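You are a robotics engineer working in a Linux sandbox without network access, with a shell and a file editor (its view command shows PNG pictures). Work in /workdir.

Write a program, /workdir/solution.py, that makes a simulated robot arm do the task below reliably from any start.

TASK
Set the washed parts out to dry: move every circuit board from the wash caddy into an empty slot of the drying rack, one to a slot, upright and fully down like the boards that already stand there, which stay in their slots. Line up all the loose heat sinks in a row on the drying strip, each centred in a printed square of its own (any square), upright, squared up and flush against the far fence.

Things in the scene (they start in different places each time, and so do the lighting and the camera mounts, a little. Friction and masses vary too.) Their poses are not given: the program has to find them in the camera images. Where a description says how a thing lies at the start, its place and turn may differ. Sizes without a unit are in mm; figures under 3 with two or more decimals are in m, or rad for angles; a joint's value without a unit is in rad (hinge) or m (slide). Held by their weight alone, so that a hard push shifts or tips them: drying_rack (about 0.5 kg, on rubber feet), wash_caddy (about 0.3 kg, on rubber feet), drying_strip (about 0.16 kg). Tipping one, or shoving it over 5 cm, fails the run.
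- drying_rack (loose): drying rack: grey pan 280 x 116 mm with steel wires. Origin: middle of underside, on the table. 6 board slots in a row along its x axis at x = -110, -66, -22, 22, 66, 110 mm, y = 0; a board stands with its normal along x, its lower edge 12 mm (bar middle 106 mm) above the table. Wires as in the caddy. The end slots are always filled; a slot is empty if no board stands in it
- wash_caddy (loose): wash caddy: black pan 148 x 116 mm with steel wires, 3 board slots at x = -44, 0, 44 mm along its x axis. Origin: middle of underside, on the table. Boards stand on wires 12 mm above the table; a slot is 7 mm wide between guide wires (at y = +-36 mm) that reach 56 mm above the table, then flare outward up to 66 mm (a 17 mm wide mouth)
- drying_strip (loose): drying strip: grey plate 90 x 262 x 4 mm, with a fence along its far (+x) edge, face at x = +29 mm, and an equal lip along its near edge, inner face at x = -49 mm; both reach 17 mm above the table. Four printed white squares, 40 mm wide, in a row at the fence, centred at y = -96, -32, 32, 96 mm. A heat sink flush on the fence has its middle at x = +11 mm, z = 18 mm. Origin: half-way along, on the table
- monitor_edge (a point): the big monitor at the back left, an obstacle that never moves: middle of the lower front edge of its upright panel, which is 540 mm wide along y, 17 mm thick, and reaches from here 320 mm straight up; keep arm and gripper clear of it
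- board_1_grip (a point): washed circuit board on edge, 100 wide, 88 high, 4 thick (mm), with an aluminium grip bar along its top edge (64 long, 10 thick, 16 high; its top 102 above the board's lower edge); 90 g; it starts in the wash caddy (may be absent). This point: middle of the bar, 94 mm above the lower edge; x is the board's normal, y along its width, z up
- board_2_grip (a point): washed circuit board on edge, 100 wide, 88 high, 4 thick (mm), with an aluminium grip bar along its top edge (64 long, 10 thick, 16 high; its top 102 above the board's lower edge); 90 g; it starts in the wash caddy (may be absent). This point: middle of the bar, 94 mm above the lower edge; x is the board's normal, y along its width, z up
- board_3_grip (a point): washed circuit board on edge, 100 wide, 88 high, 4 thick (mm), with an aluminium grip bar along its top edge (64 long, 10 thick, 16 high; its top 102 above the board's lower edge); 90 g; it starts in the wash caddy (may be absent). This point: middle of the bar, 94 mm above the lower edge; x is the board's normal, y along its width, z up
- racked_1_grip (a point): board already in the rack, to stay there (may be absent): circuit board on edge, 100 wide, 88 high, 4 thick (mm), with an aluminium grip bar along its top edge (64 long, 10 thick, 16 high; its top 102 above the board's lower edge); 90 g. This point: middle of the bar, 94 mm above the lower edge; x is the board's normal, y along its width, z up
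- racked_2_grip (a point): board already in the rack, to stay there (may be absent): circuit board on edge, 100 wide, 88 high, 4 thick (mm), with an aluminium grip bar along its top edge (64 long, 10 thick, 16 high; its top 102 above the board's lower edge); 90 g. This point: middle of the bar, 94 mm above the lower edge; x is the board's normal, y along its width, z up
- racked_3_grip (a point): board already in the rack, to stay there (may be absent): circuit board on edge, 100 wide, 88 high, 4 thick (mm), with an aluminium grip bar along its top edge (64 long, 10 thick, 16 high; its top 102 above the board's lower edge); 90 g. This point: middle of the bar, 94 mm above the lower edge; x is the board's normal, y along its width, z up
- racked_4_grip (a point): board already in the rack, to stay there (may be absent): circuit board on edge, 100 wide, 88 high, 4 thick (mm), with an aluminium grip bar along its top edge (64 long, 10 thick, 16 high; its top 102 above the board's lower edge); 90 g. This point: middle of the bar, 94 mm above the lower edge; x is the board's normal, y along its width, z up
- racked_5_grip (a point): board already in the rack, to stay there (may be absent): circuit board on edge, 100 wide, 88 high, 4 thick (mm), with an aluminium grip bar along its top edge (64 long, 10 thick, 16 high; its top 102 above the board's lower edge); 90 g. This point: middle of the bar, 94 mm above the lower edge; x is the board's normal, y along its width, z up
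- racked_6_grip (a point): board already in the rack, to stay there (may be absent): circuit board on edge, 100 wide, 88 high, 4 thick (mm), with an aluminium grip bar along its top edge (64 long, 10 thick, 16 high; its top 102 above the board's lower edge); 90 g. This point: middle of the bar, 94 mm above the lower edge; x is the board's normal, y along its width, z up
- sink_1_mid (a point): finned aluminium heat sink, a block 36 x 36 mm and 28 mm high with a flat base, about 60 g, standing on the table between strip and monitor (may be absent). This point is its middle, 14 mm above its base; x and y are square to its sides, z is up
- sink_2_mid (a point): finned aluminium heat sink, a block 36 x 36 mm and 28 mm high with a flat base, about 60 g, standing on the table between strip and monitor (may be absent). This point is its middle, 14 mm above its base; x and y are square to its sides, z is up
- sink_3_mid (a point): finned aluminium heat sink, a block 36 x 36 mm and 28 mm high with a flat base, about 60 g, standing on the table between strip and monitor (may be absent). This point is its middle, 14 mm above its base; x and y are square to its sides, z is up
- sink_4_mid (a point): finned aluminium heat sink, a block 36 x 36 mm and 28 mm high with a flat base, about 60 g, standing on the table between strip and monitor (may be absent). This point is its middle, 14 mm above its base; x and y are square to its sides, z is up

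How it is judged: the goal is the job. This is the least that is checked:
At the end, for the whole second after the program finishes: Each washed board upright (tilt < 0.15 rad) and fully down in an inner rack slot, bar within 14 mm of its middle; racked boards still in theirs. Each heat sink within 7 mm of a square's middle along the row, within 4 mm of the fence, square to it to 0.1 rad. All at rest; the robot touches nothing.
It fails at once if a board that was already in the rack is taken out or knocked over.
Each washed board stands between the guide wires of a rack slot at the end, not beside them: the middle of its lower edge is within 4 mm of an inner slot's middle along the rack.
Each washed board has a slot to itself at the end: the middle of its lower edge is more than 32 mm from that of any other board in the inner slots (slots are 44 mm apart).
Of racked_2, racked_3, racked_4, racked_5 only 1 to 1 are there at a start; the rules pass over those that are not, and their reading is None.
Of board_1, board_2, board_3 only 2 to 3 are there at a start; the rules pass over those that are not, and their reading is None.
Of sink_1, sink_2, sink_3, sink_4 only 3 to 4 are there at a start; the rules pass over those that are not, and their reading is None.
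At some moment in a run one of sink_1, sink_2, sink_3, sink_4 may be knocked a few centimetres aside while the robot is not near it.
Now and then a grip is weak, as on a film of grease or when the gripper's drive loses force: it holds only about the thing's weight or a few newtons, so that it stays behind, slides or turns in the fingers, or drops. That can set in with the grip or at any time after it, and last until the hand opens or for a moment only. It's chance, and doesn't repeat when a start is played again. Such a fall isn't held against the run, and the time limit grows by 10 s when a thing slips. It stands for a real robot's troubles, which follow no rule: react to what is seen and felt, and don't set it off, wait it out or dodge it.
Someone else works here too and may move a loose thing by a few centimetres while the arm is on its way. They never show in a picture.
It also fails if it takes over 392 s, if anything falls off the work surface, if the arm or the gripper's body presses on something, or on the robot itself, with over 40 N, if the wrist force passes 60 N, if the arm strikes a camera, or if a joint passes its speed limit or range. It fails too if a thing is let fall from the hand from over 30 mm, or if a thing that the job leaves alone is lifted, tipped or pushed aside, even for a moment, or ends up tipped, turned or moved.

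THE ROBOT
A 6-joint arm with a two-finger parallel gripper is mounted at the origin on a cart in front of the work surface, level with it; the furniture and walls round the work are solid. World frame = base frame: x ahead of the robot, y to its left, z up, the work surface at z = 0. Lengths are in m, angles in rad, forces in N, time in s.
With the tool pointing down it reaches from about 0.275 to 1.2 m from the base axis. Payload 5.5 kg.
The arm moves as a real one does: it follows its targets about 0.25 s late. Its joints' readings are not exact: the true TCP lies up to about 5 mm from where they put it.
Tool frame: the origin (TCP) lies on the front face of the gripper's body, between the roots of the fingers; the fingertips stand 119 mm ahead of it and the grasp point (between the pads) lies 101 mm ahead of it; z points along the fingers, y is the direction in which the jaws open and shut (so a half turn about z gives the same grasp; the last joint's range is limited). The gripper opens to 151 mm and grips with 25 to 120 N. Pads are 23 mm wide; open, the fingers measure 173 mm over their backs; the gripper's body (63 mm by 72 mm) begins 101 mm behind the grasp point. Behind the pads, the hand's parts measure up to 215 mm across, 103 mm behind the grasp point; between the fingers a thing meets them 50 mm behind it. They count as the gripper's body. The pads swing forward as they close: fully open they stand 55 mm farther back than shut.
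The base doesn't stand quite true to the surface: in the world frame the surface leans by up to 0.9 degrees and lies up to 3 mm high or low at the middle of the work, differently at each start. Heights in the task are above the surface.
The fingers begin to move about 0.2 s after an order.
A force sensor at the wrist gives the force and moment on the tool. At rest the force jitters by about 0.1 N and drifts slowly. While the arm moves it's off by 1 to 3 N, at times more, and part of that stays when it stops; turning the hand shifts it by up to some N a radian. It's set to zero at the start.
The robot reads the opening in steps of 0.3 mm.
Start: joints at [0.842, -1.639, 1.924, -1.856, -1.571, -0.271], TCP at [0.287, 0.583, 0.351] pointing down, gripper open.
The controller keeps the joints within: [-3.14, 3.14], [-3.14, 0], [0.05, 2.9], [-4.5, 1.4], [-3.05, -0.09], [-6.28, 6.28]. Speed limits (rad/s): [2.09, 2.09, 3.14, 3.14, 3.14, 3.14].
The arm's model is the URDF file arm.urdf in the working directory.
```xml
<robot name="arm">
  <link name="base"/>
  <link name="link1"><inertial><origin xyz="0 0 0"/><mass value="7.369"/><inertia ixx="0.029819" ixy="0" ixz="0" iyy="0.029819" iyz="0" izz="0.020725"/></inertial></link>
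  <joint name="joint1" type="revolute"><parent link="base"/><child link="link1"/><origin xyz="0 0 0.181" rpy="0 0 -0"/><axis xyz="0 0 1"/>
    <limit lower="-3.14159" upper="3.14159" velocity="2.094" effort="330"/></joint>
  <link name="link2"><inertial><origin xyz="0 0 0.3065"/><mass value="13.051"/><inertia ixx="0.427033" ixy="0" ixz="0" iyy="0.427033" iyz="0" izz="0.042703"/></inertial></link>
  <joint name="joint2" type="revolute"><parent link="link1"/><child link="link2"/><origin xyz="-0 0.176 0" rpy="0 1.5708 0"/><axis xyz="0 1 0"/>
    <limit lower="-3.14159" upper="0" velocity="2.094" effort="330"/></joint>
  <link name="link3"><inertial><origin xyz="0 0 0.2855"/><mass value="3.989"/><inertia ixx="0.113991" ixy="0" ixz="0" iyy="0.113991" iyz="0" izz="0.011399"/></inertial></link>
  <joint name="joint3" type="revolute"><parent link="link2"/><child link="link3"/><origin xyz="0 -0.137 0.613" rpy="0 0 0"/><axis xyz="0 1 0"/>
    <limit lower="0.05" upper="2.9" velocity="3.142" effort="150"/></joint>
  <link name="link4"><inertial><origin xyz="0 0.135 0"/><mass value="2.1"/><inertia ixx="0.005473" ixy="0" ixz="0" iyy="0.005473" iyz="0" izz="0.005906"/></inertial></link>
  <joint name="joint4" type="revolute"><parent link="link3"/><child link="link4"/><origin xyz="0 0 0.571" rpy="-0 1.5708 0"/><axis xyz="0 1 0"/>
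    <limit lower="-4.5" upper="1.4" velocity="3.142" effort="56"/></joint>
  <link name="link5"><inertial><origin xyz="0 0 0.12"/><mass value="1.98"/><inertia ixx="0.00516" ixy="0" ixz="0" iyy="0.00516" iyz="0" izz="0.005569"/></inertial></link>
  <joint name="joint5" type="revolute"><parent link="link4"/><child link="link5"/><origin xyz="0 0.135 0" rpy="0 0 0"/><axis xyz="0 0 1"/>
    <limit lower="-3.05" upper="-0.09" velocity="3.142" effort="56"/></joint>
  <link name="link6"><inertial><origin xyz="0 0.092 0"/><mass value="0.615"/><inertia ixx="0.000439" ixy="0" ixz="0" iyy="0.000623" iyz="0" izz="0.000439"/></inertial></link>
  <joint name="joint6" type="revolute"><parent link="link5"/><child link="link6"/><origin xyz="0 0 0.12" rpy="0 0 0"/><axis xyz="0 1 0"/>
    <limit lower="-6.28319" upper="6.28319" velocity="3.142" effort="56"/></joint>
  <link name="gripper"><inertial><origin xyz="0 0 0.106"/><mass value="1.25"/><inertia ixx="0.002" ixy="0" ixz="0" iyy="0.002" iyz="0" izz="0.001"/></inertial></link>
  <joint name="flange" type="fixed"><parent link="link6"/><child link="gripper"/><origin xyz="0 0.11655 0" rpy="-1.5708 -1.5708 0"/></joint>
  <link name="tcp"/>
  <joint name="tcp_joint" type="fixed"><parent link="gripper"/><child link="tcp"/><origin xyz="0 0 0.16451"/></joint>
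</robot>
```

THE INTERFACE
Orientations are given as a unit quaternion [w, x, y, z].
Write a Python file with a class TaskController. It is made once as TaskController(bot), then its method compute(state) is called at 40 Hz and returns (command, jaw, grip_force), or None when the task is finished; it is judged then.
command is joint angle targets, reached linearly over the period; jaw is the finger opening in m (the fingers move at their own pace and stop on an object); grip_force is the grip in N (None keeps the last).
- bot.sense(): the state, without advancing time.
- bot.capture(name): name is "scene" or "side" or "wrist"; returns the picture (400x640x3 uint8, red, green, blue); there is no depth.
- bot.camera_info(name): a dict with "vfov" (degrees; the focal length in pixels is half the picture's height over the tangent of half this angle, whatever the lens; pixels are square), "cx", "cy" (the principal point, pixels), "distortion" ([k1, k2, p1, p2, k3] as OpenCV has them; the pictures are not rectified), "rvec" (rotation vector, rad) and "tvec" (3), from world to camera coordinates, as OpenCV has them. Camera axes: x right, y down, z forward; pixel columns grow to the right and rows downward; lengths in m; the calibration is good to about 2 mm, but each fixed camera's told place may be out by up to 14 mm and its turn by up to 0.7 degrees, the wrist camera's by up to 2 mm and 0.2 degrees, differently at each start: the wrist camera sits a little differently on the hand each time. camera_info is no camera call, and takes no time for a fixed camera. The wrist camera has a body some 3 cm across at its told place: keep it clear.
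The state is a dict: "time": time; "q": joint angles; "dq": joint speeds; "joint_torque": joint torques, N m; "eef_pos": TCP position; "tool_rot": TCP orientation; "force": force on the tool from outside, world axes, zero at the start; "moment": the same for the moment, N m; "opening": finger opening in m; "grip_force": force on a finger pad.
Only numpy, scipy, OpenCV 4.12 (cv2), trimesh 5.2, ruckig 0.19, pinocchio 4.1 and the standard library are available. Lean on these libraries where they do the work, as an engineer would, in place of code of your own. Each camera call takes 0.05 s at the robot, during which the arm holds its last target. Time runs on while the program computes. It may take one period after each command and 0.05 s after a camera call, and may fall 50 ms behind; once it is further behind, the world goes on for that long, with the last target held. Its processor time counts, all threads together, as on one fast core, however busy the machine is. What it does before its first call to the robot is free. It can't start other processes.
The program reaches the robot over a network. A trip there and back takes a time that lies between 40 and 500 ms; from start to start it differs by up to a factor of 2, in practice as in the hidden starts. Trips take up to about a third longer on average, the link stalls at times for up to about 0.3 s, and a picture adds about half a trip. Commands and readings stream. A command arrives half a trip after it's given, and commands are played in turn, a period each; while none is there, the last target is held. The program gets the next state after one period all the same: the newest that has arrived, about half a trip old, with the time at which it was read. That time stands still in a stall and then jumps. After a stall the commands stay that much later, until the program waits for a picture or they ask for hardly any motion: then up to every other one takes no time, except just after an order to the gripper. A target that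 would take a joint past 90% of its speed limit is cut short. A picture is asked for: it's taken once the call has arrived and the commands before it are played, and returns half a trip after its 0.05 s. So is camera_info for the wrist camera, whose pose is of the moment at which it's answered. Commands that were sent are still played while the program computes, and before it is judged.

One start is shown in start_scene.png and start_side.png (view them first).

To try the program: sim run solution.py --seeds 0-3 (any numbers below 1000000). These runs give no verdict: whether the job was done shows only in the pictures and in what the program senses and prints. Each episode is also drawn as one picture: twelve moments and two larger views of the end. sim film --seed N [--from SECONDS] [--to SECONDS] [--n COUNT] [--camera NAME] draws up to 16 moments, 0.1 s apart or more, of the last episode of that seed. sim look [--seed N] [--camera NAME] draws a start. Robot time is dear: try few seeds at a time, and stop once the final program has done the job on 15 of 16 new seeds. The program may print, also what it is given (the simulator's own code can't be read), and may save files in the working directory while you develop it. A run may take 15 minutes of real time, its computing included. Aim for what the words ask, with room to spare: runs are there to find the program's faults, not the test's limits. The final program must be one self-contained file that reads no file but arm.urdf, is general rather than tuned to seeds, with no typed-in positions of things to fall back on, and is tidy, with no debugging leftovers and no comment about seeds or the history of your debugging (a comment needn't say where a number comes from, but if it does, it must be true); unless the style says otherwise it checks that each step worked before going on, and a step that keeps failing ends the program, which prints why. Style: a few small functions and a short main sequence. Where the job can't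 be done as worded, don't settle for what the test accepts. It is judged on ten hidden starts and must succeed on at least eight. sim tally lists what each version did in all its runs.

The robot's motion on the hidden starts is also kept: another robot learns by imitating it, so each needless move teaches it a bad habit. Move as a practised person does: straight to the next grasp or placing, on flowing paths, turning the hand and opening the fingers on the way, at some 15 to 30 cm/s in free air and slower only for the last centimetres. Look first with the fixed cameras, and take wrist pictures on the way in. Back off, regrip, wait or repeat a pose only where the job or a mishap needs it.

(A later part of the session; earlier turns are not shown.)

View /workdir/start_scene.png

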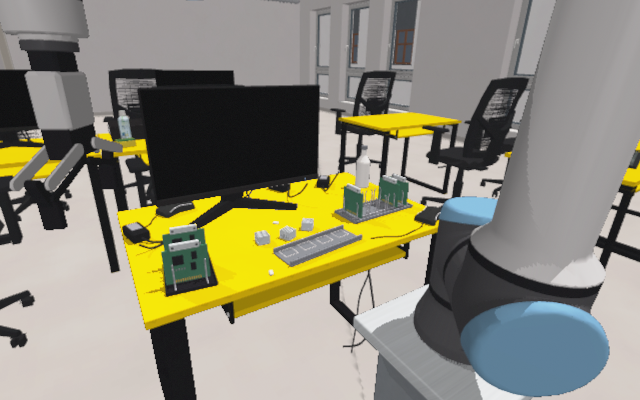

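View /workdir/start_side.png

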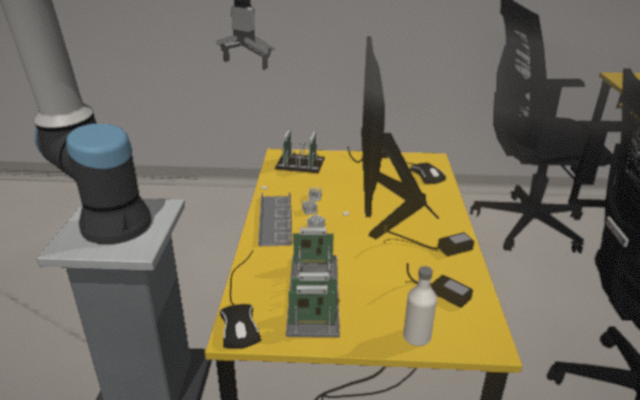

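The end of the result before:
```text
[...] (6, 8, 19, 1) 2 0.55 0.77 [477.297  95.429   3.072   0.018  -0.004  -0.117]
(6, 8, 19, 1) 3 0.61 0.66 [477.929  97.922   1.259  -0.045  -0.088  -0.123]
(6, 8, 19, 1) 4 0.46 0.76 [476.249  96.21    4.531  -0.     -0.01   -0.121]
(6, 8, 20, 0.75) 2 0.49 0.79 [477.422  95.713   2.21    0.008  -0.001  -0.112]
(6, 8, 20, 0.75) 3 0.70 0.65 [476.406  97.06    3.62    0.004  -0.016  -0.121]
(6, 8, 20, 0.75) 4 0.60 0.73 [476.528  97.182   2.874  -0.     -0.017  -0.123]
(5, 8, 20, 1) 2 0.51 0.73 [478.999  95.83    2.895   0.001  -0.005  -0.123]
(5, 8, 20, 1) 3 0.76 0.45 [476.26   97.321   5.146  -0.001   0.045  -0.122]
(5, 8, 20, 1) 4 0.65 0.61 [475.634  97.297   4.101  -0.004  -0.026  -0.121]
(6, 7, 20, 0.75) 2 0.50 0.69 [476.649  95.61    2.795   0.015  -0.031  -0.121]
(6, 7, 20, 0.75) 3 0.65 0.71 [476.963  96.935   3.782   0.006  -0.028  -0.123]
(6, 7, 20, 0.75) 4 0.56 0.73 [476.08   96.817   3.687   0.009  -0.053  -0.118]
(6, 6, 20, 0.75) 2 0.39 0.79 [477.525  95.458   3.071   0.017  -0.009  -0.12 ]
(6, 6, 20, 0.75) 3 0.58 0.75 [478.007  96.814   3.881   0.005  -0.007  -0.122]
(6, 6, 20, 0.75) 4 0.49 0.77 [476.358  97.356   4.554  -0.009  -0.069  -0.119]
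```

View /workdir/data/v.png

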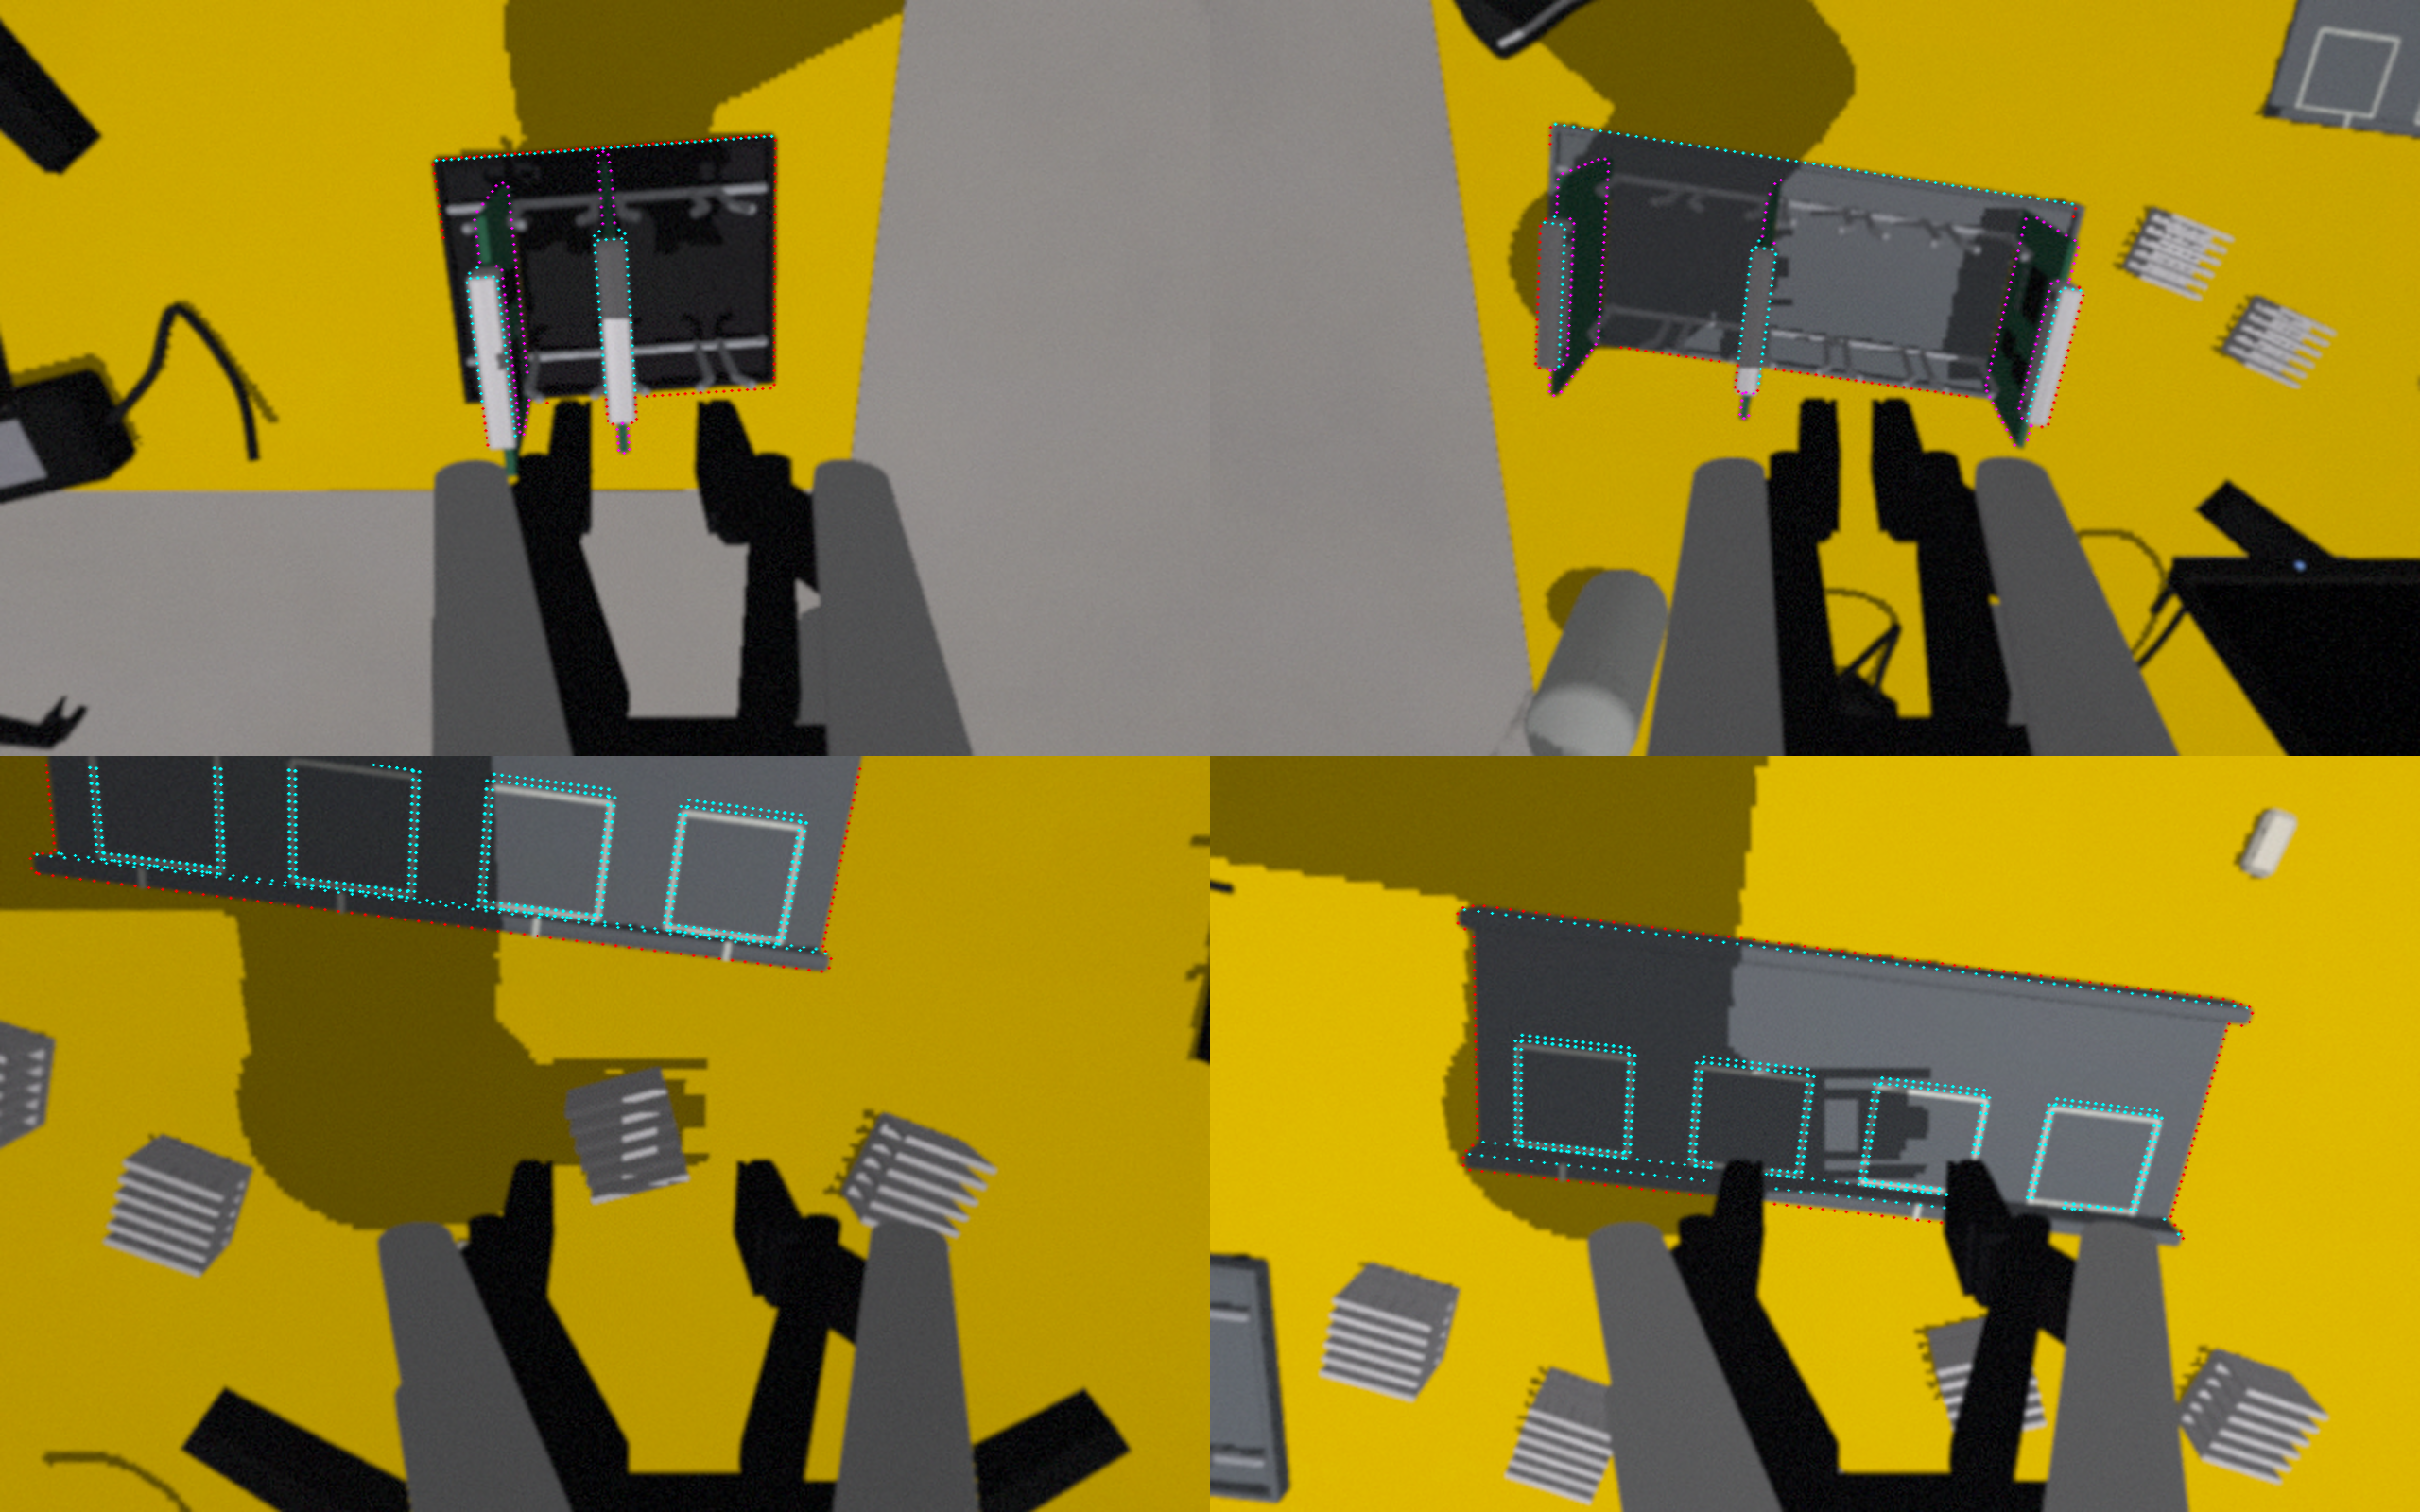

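```bash
cd /workdir; cat > dev/t2.py <<'E'
src=open('dev/t1.py').read();exec(src[:src.index('for h in')])
from scipy.optimize import least_squares
def joint(make,p0,T0,views,others=lambda T:(),sig=None):
    x=np.r_[np.zeros(6),p0];x0=x.copy()
    for reach in (4,3,2,2,2):
        sh=placed(make(x[6:]),T0@pose(*x[:3]*1e-3,*x[3:6]*1e-2));data=[]
        F=np.array([b.pose for b in sh]);H=np.array([b.half for b in sh])
        for v in views:
            e=visible_edges(v,sh,others(T0),2.);d,s=match_edges(v,e,reach)
            loc=np.array([apply(inv(f),e.points)/h for f,h in zip(F,H)])
            a=np.sort(np.abs(loc),-1);own=(np.abs(a[...,2]-1)+np.abs(a[...,1]-1)).argmin(0)
            data.append((v,e,d,s,own,loc[own,np.arange(len(own))]))
        def res(x):
            sh=placed(make(x[6:]),T0@pose(*x[:3]*1e-3,*x[3:6]*1e-2));F=np.array([b.pose for b in sh]);H=np.array([b.half for b in sh]);r=[]
            for v,e,d,s,own,l in data:
                P=np.einsum('nij,nj->ni',F[own,:3,:3],l*H[own])+F[own,:3,3]
                r.append((((v.project(P)-e.pixels)*e.normals).sum(1)-d)*np.sqrt(s))
            return np.r_[np.concatenate(r),(x-x0)*.1,x[3:5]*.5]
        r=least_squares(res,x,loss='cauchy',f_scale=.4);x=r.x
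    T=T0@pose(*x[:3]*1e-3,*x[3:6]*1e-2);print(pv(T),x[6:].round(2),np.median(np.abs(r.fun)));return T
def strip(p):
    t,c0,c1,w,lw,L,t2=p
    sh=[box(GREY, xs, (-L, L), (0, top)) for xs, top in (((-49, 29), 4), ((29, 29+t), 17), ((-49-t2, -49), 17))]
    for y in (-96,-32,32,96):
        for s,c in((-1,c0),(1,c1)):
            sh+=[box(WHITE,(c-lw,c+lw),(y-w,y+w),(4,4.2)),box(WHITE,(c0,c1),(y+s*w-lw,y+s*w+lw),(4,4.2))]
    return sh
if __name__=='__main__':
  Ts=joint(strip,[6,-9,28,20,1,131,6],pose(.4763,.0972,.004,rz=-.122),V[2:6])
  Tc=joint(lambda p:[box(BLACK,(-p[0],p[0]),(-p[1],p[1]),(0,p[2]))],[77,58,8],pose(.4835,.42,.004,rz=.069),V[:2],lambda T:blinds(placed(full([],CADDY_SLOTS[1:]),T),.006))
  Tr=joint(lambda p:[box(GREY,(-p[0],p[0]),(-p[1],p[1]),(0,p[2]))],[143,58,8],pose(.574,-.276,.002,rz=1.421),[V[2],V[4],V[5]],lambda T:blinds(placed(full([],[RACK_SLOTS[i] for i in (0,2,5)]),T),.006))
  def sink(p):
    return [box(METAL, (-p[2],p[2]), (-p[3],p[3]), (-14, p[0]))] + [box(METAL, (-p[2], p[2]), (y - p[1], y + p[1]), (-14, p[4])) for y in np.linspace(p[1]-p[3],p[3]-p[1], 6)]
  for g in [pose(.605,.264,.018,rz=1.21),pose(.565,-.078,.017,rz=1.22),pose(.615,-.0135,.017,rz=1.16)]:
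    joint(sink,[-8,1.25,18,18,14],g,V[2:5])
  def rect(v,T,z,w,h):
    X,Y=np.meshgrid(np.arange(-w,w,.2),np.arange(-h,h,.2));return cv2.remap(v.rgb,v.project(apply(T,np.stack([X,Y,X*0+z],-1)*MM)).astype('f4'),None,cv2.INTER_CUBIC).clip(0,255)
  g=lambda a:(255*(a/255)**.5).astype('u1')
  show([g(rect(V[0],Tc,10,160,70)),g(rect(V[5],Tr,10,160,70))],1)
E
python dev/t2.py
```

View /workdir/data/v.png

```text
[476.487  97.115   3.856  -0.002  -0.007  -0.123] [  5.65  -9.32  27.77  20.03   1.15 130.56   6.24] 0.2704846860085699
[484.16  418.213  14.395   0.01   -0.001   0.068] [74.08 56.39  9.56] 0.15568117464172204
[ 577.018 -283.254   -7.06    -0.002    0.001    1.422] [140.62  60.51   0.  ] 0.04794831738649751
[606.327 264.768  15.935  -0.005   0.053   1.203] [-14.14   1.51  18.2   18.5   11.6 ] 0.18609781263633637
[564.832 -77.806  17.326  -0.017  -0.007   1.225] [-14.     1.61  17.7   18.25  13.35] 0.08597074493846307
Traceback (most recent call last):
  File "/workdir/dev/t2.py", line 35, in <module>
    joint(sink,[-8,1.25,18,18,14],g,V[2:5])
    ~~~~~^^^^^^^^^^^^^^^^^^^^^^^^^^^^^^^^^^
  File "/workdir/dev/t2.py", line 9, in joint
    e=visible_edges(v,sh,others(T0),2.);d,s=match_edges(v,e,reach)
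                                            ~~~~~~~~~~~^^^^^^^^^^^
  File "<string>", line 111, in match_edges
  File "<string>", line 108, in slope
  File "<string>", line 58, in sample
cv2.error: OpenCV(4.12.0) /io/opencv/modules/imgproc/src/imgwarp.cpp:1703: error: (-215:Assertion failed) !_map1.empty() in function 'remap'
```

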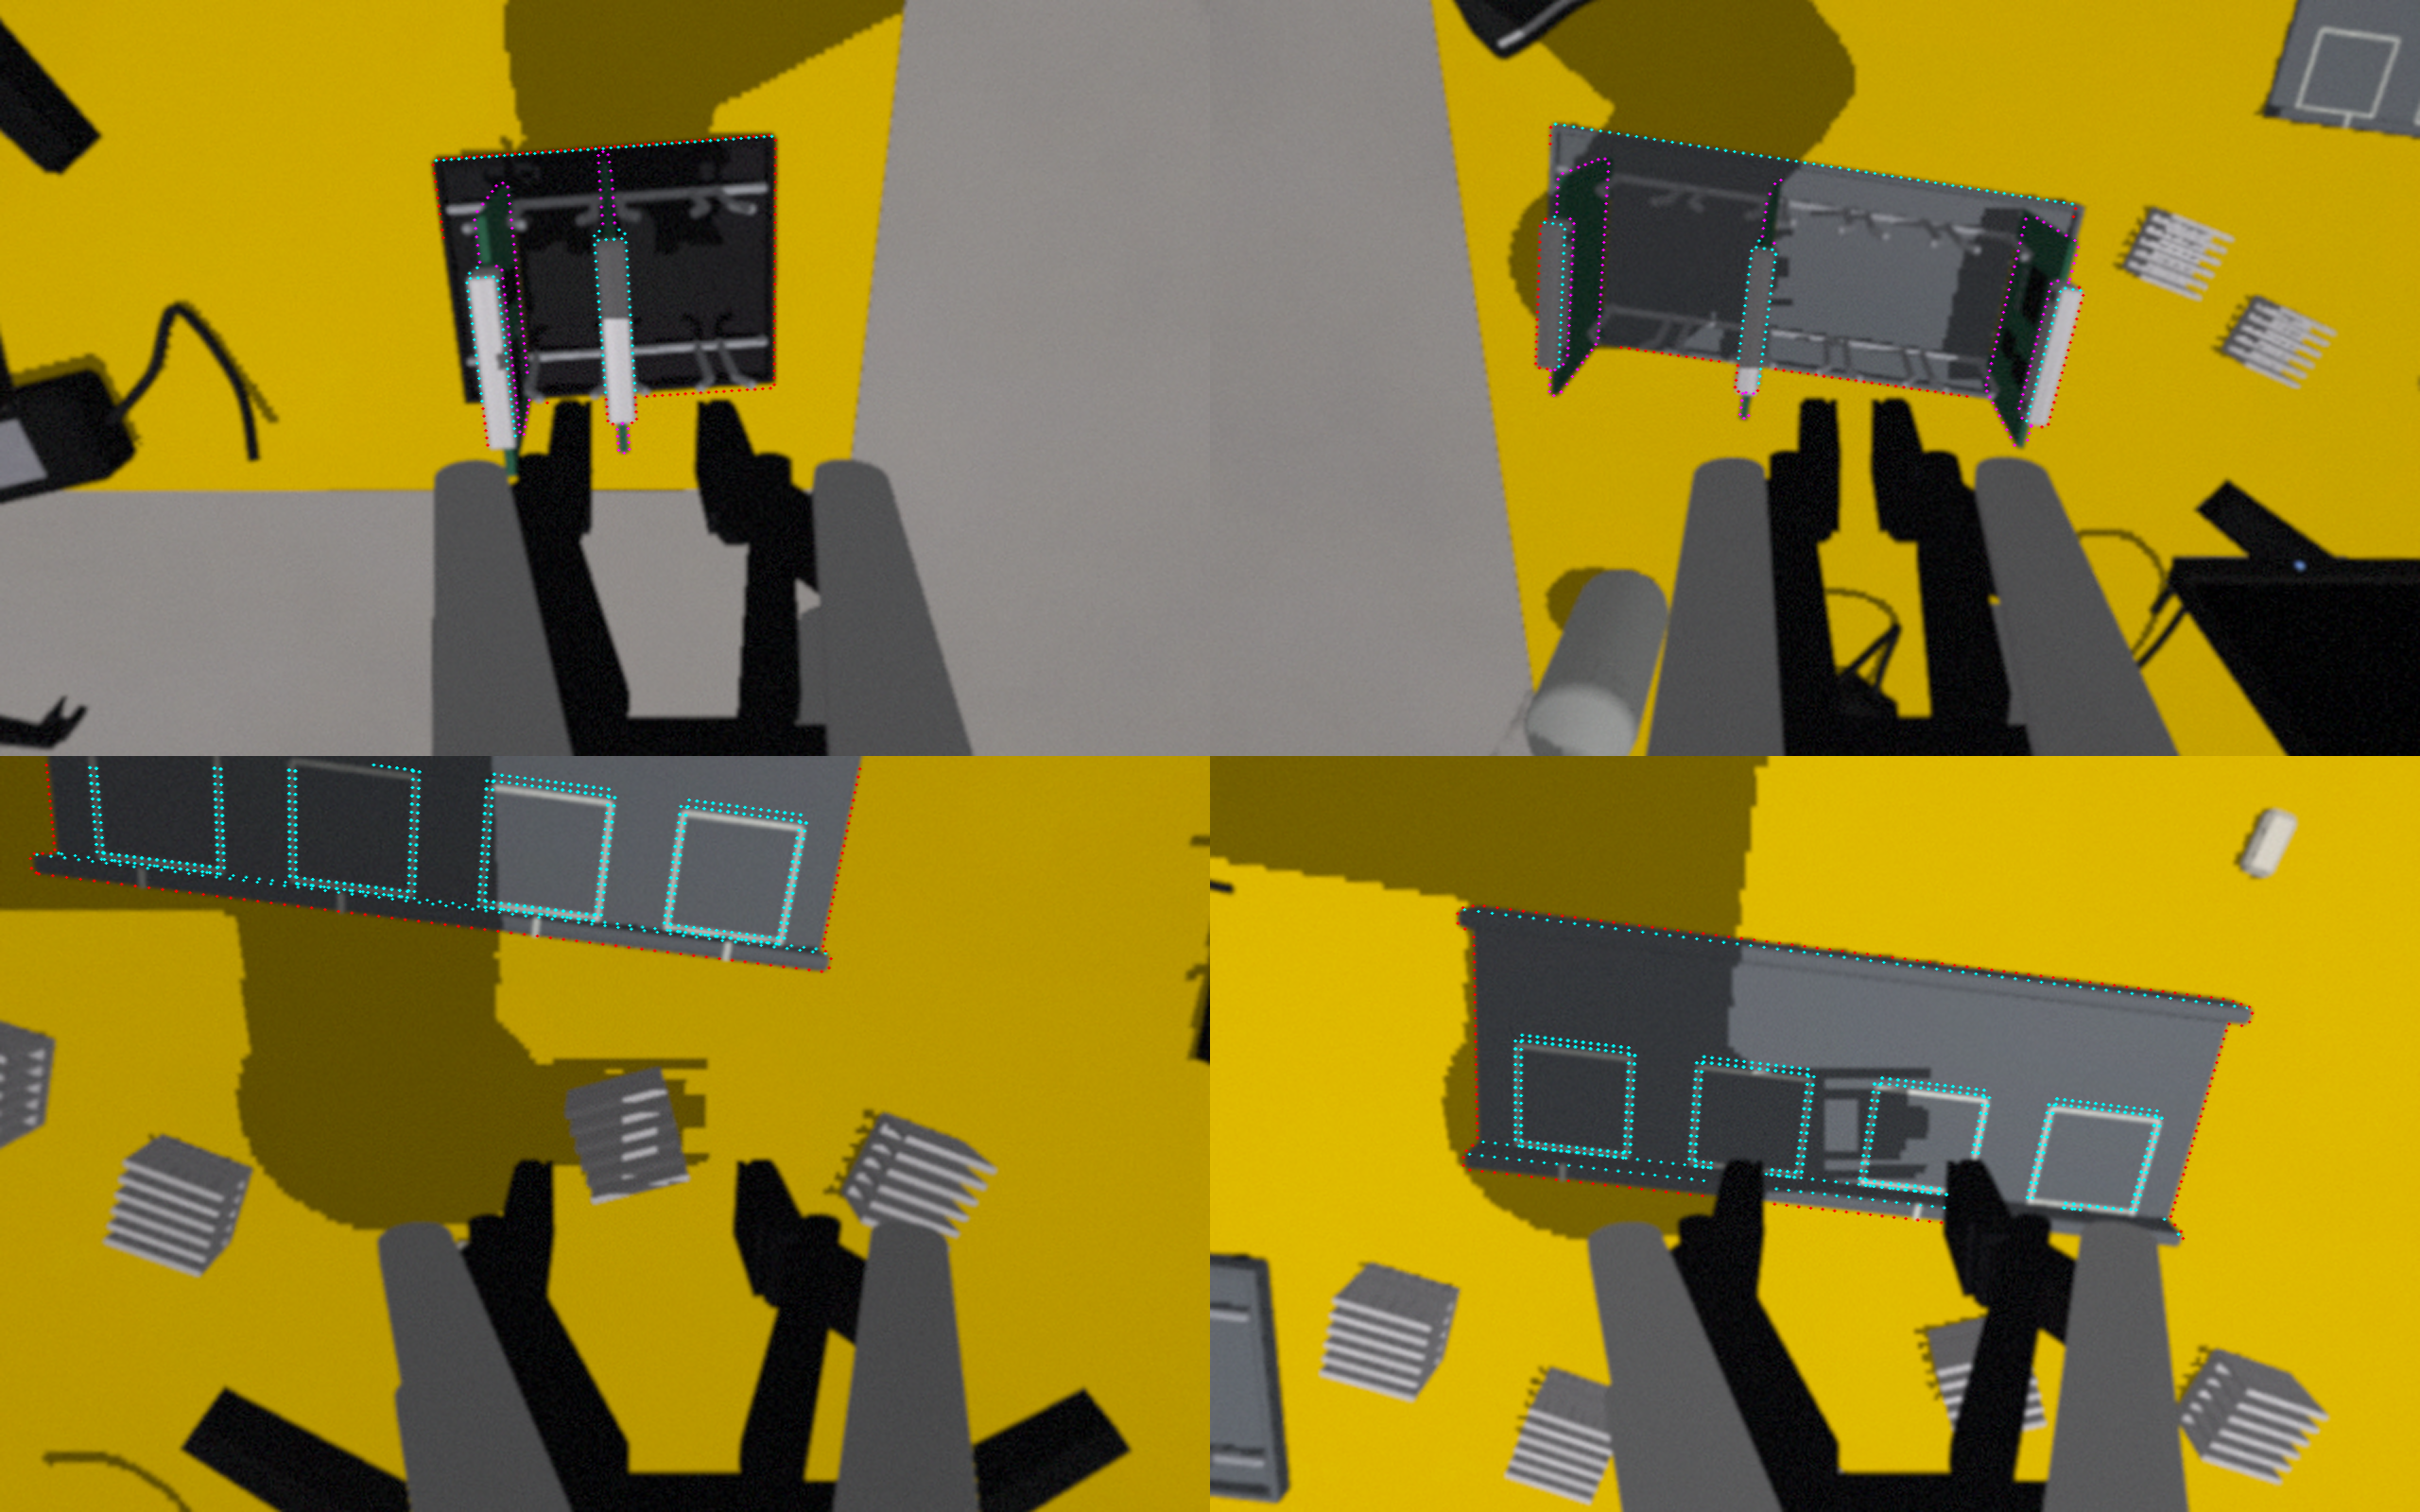

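```bash
cd /workdir; cat > dev/t3.py <<'E'
src=open('dev/t1.py').read();exec(src[:src.index('for h in')])
def rect(v,T,z,w,h,k=.18):
    X,Y=np.meshgrid(np.arange(-w,w,k),np.arange(-h,h,k));a=cv2.remap(v.rgb,v.project(apply(T,np.stack([X,Y,X*0+z],-1)*MM)).astype('f4'),None,cv2.INTER_CUBIC).clip(0,255)
    a=(255*(a/255)**.6).astype('u1')
    for x in range(-150,151,10):
        for y in range(-60,61,10): cv2.circle(a,(int((x+w)/k),int((y+h)/k)),2 if x%50 else 4,(255,0,0),-1)
    return a
Tc=pose(.4835,.42,.006,rz=.069);Tr=pose(.574,-.276,.001,rz=1.421)
show([rect(V[0],Tc,10,160,70),rect(V[6],Tr,10,160,70),rect(V[2],Tr,10,160,70)],1)
E
python dev/t3.py
```

View /workdir/data/v.png

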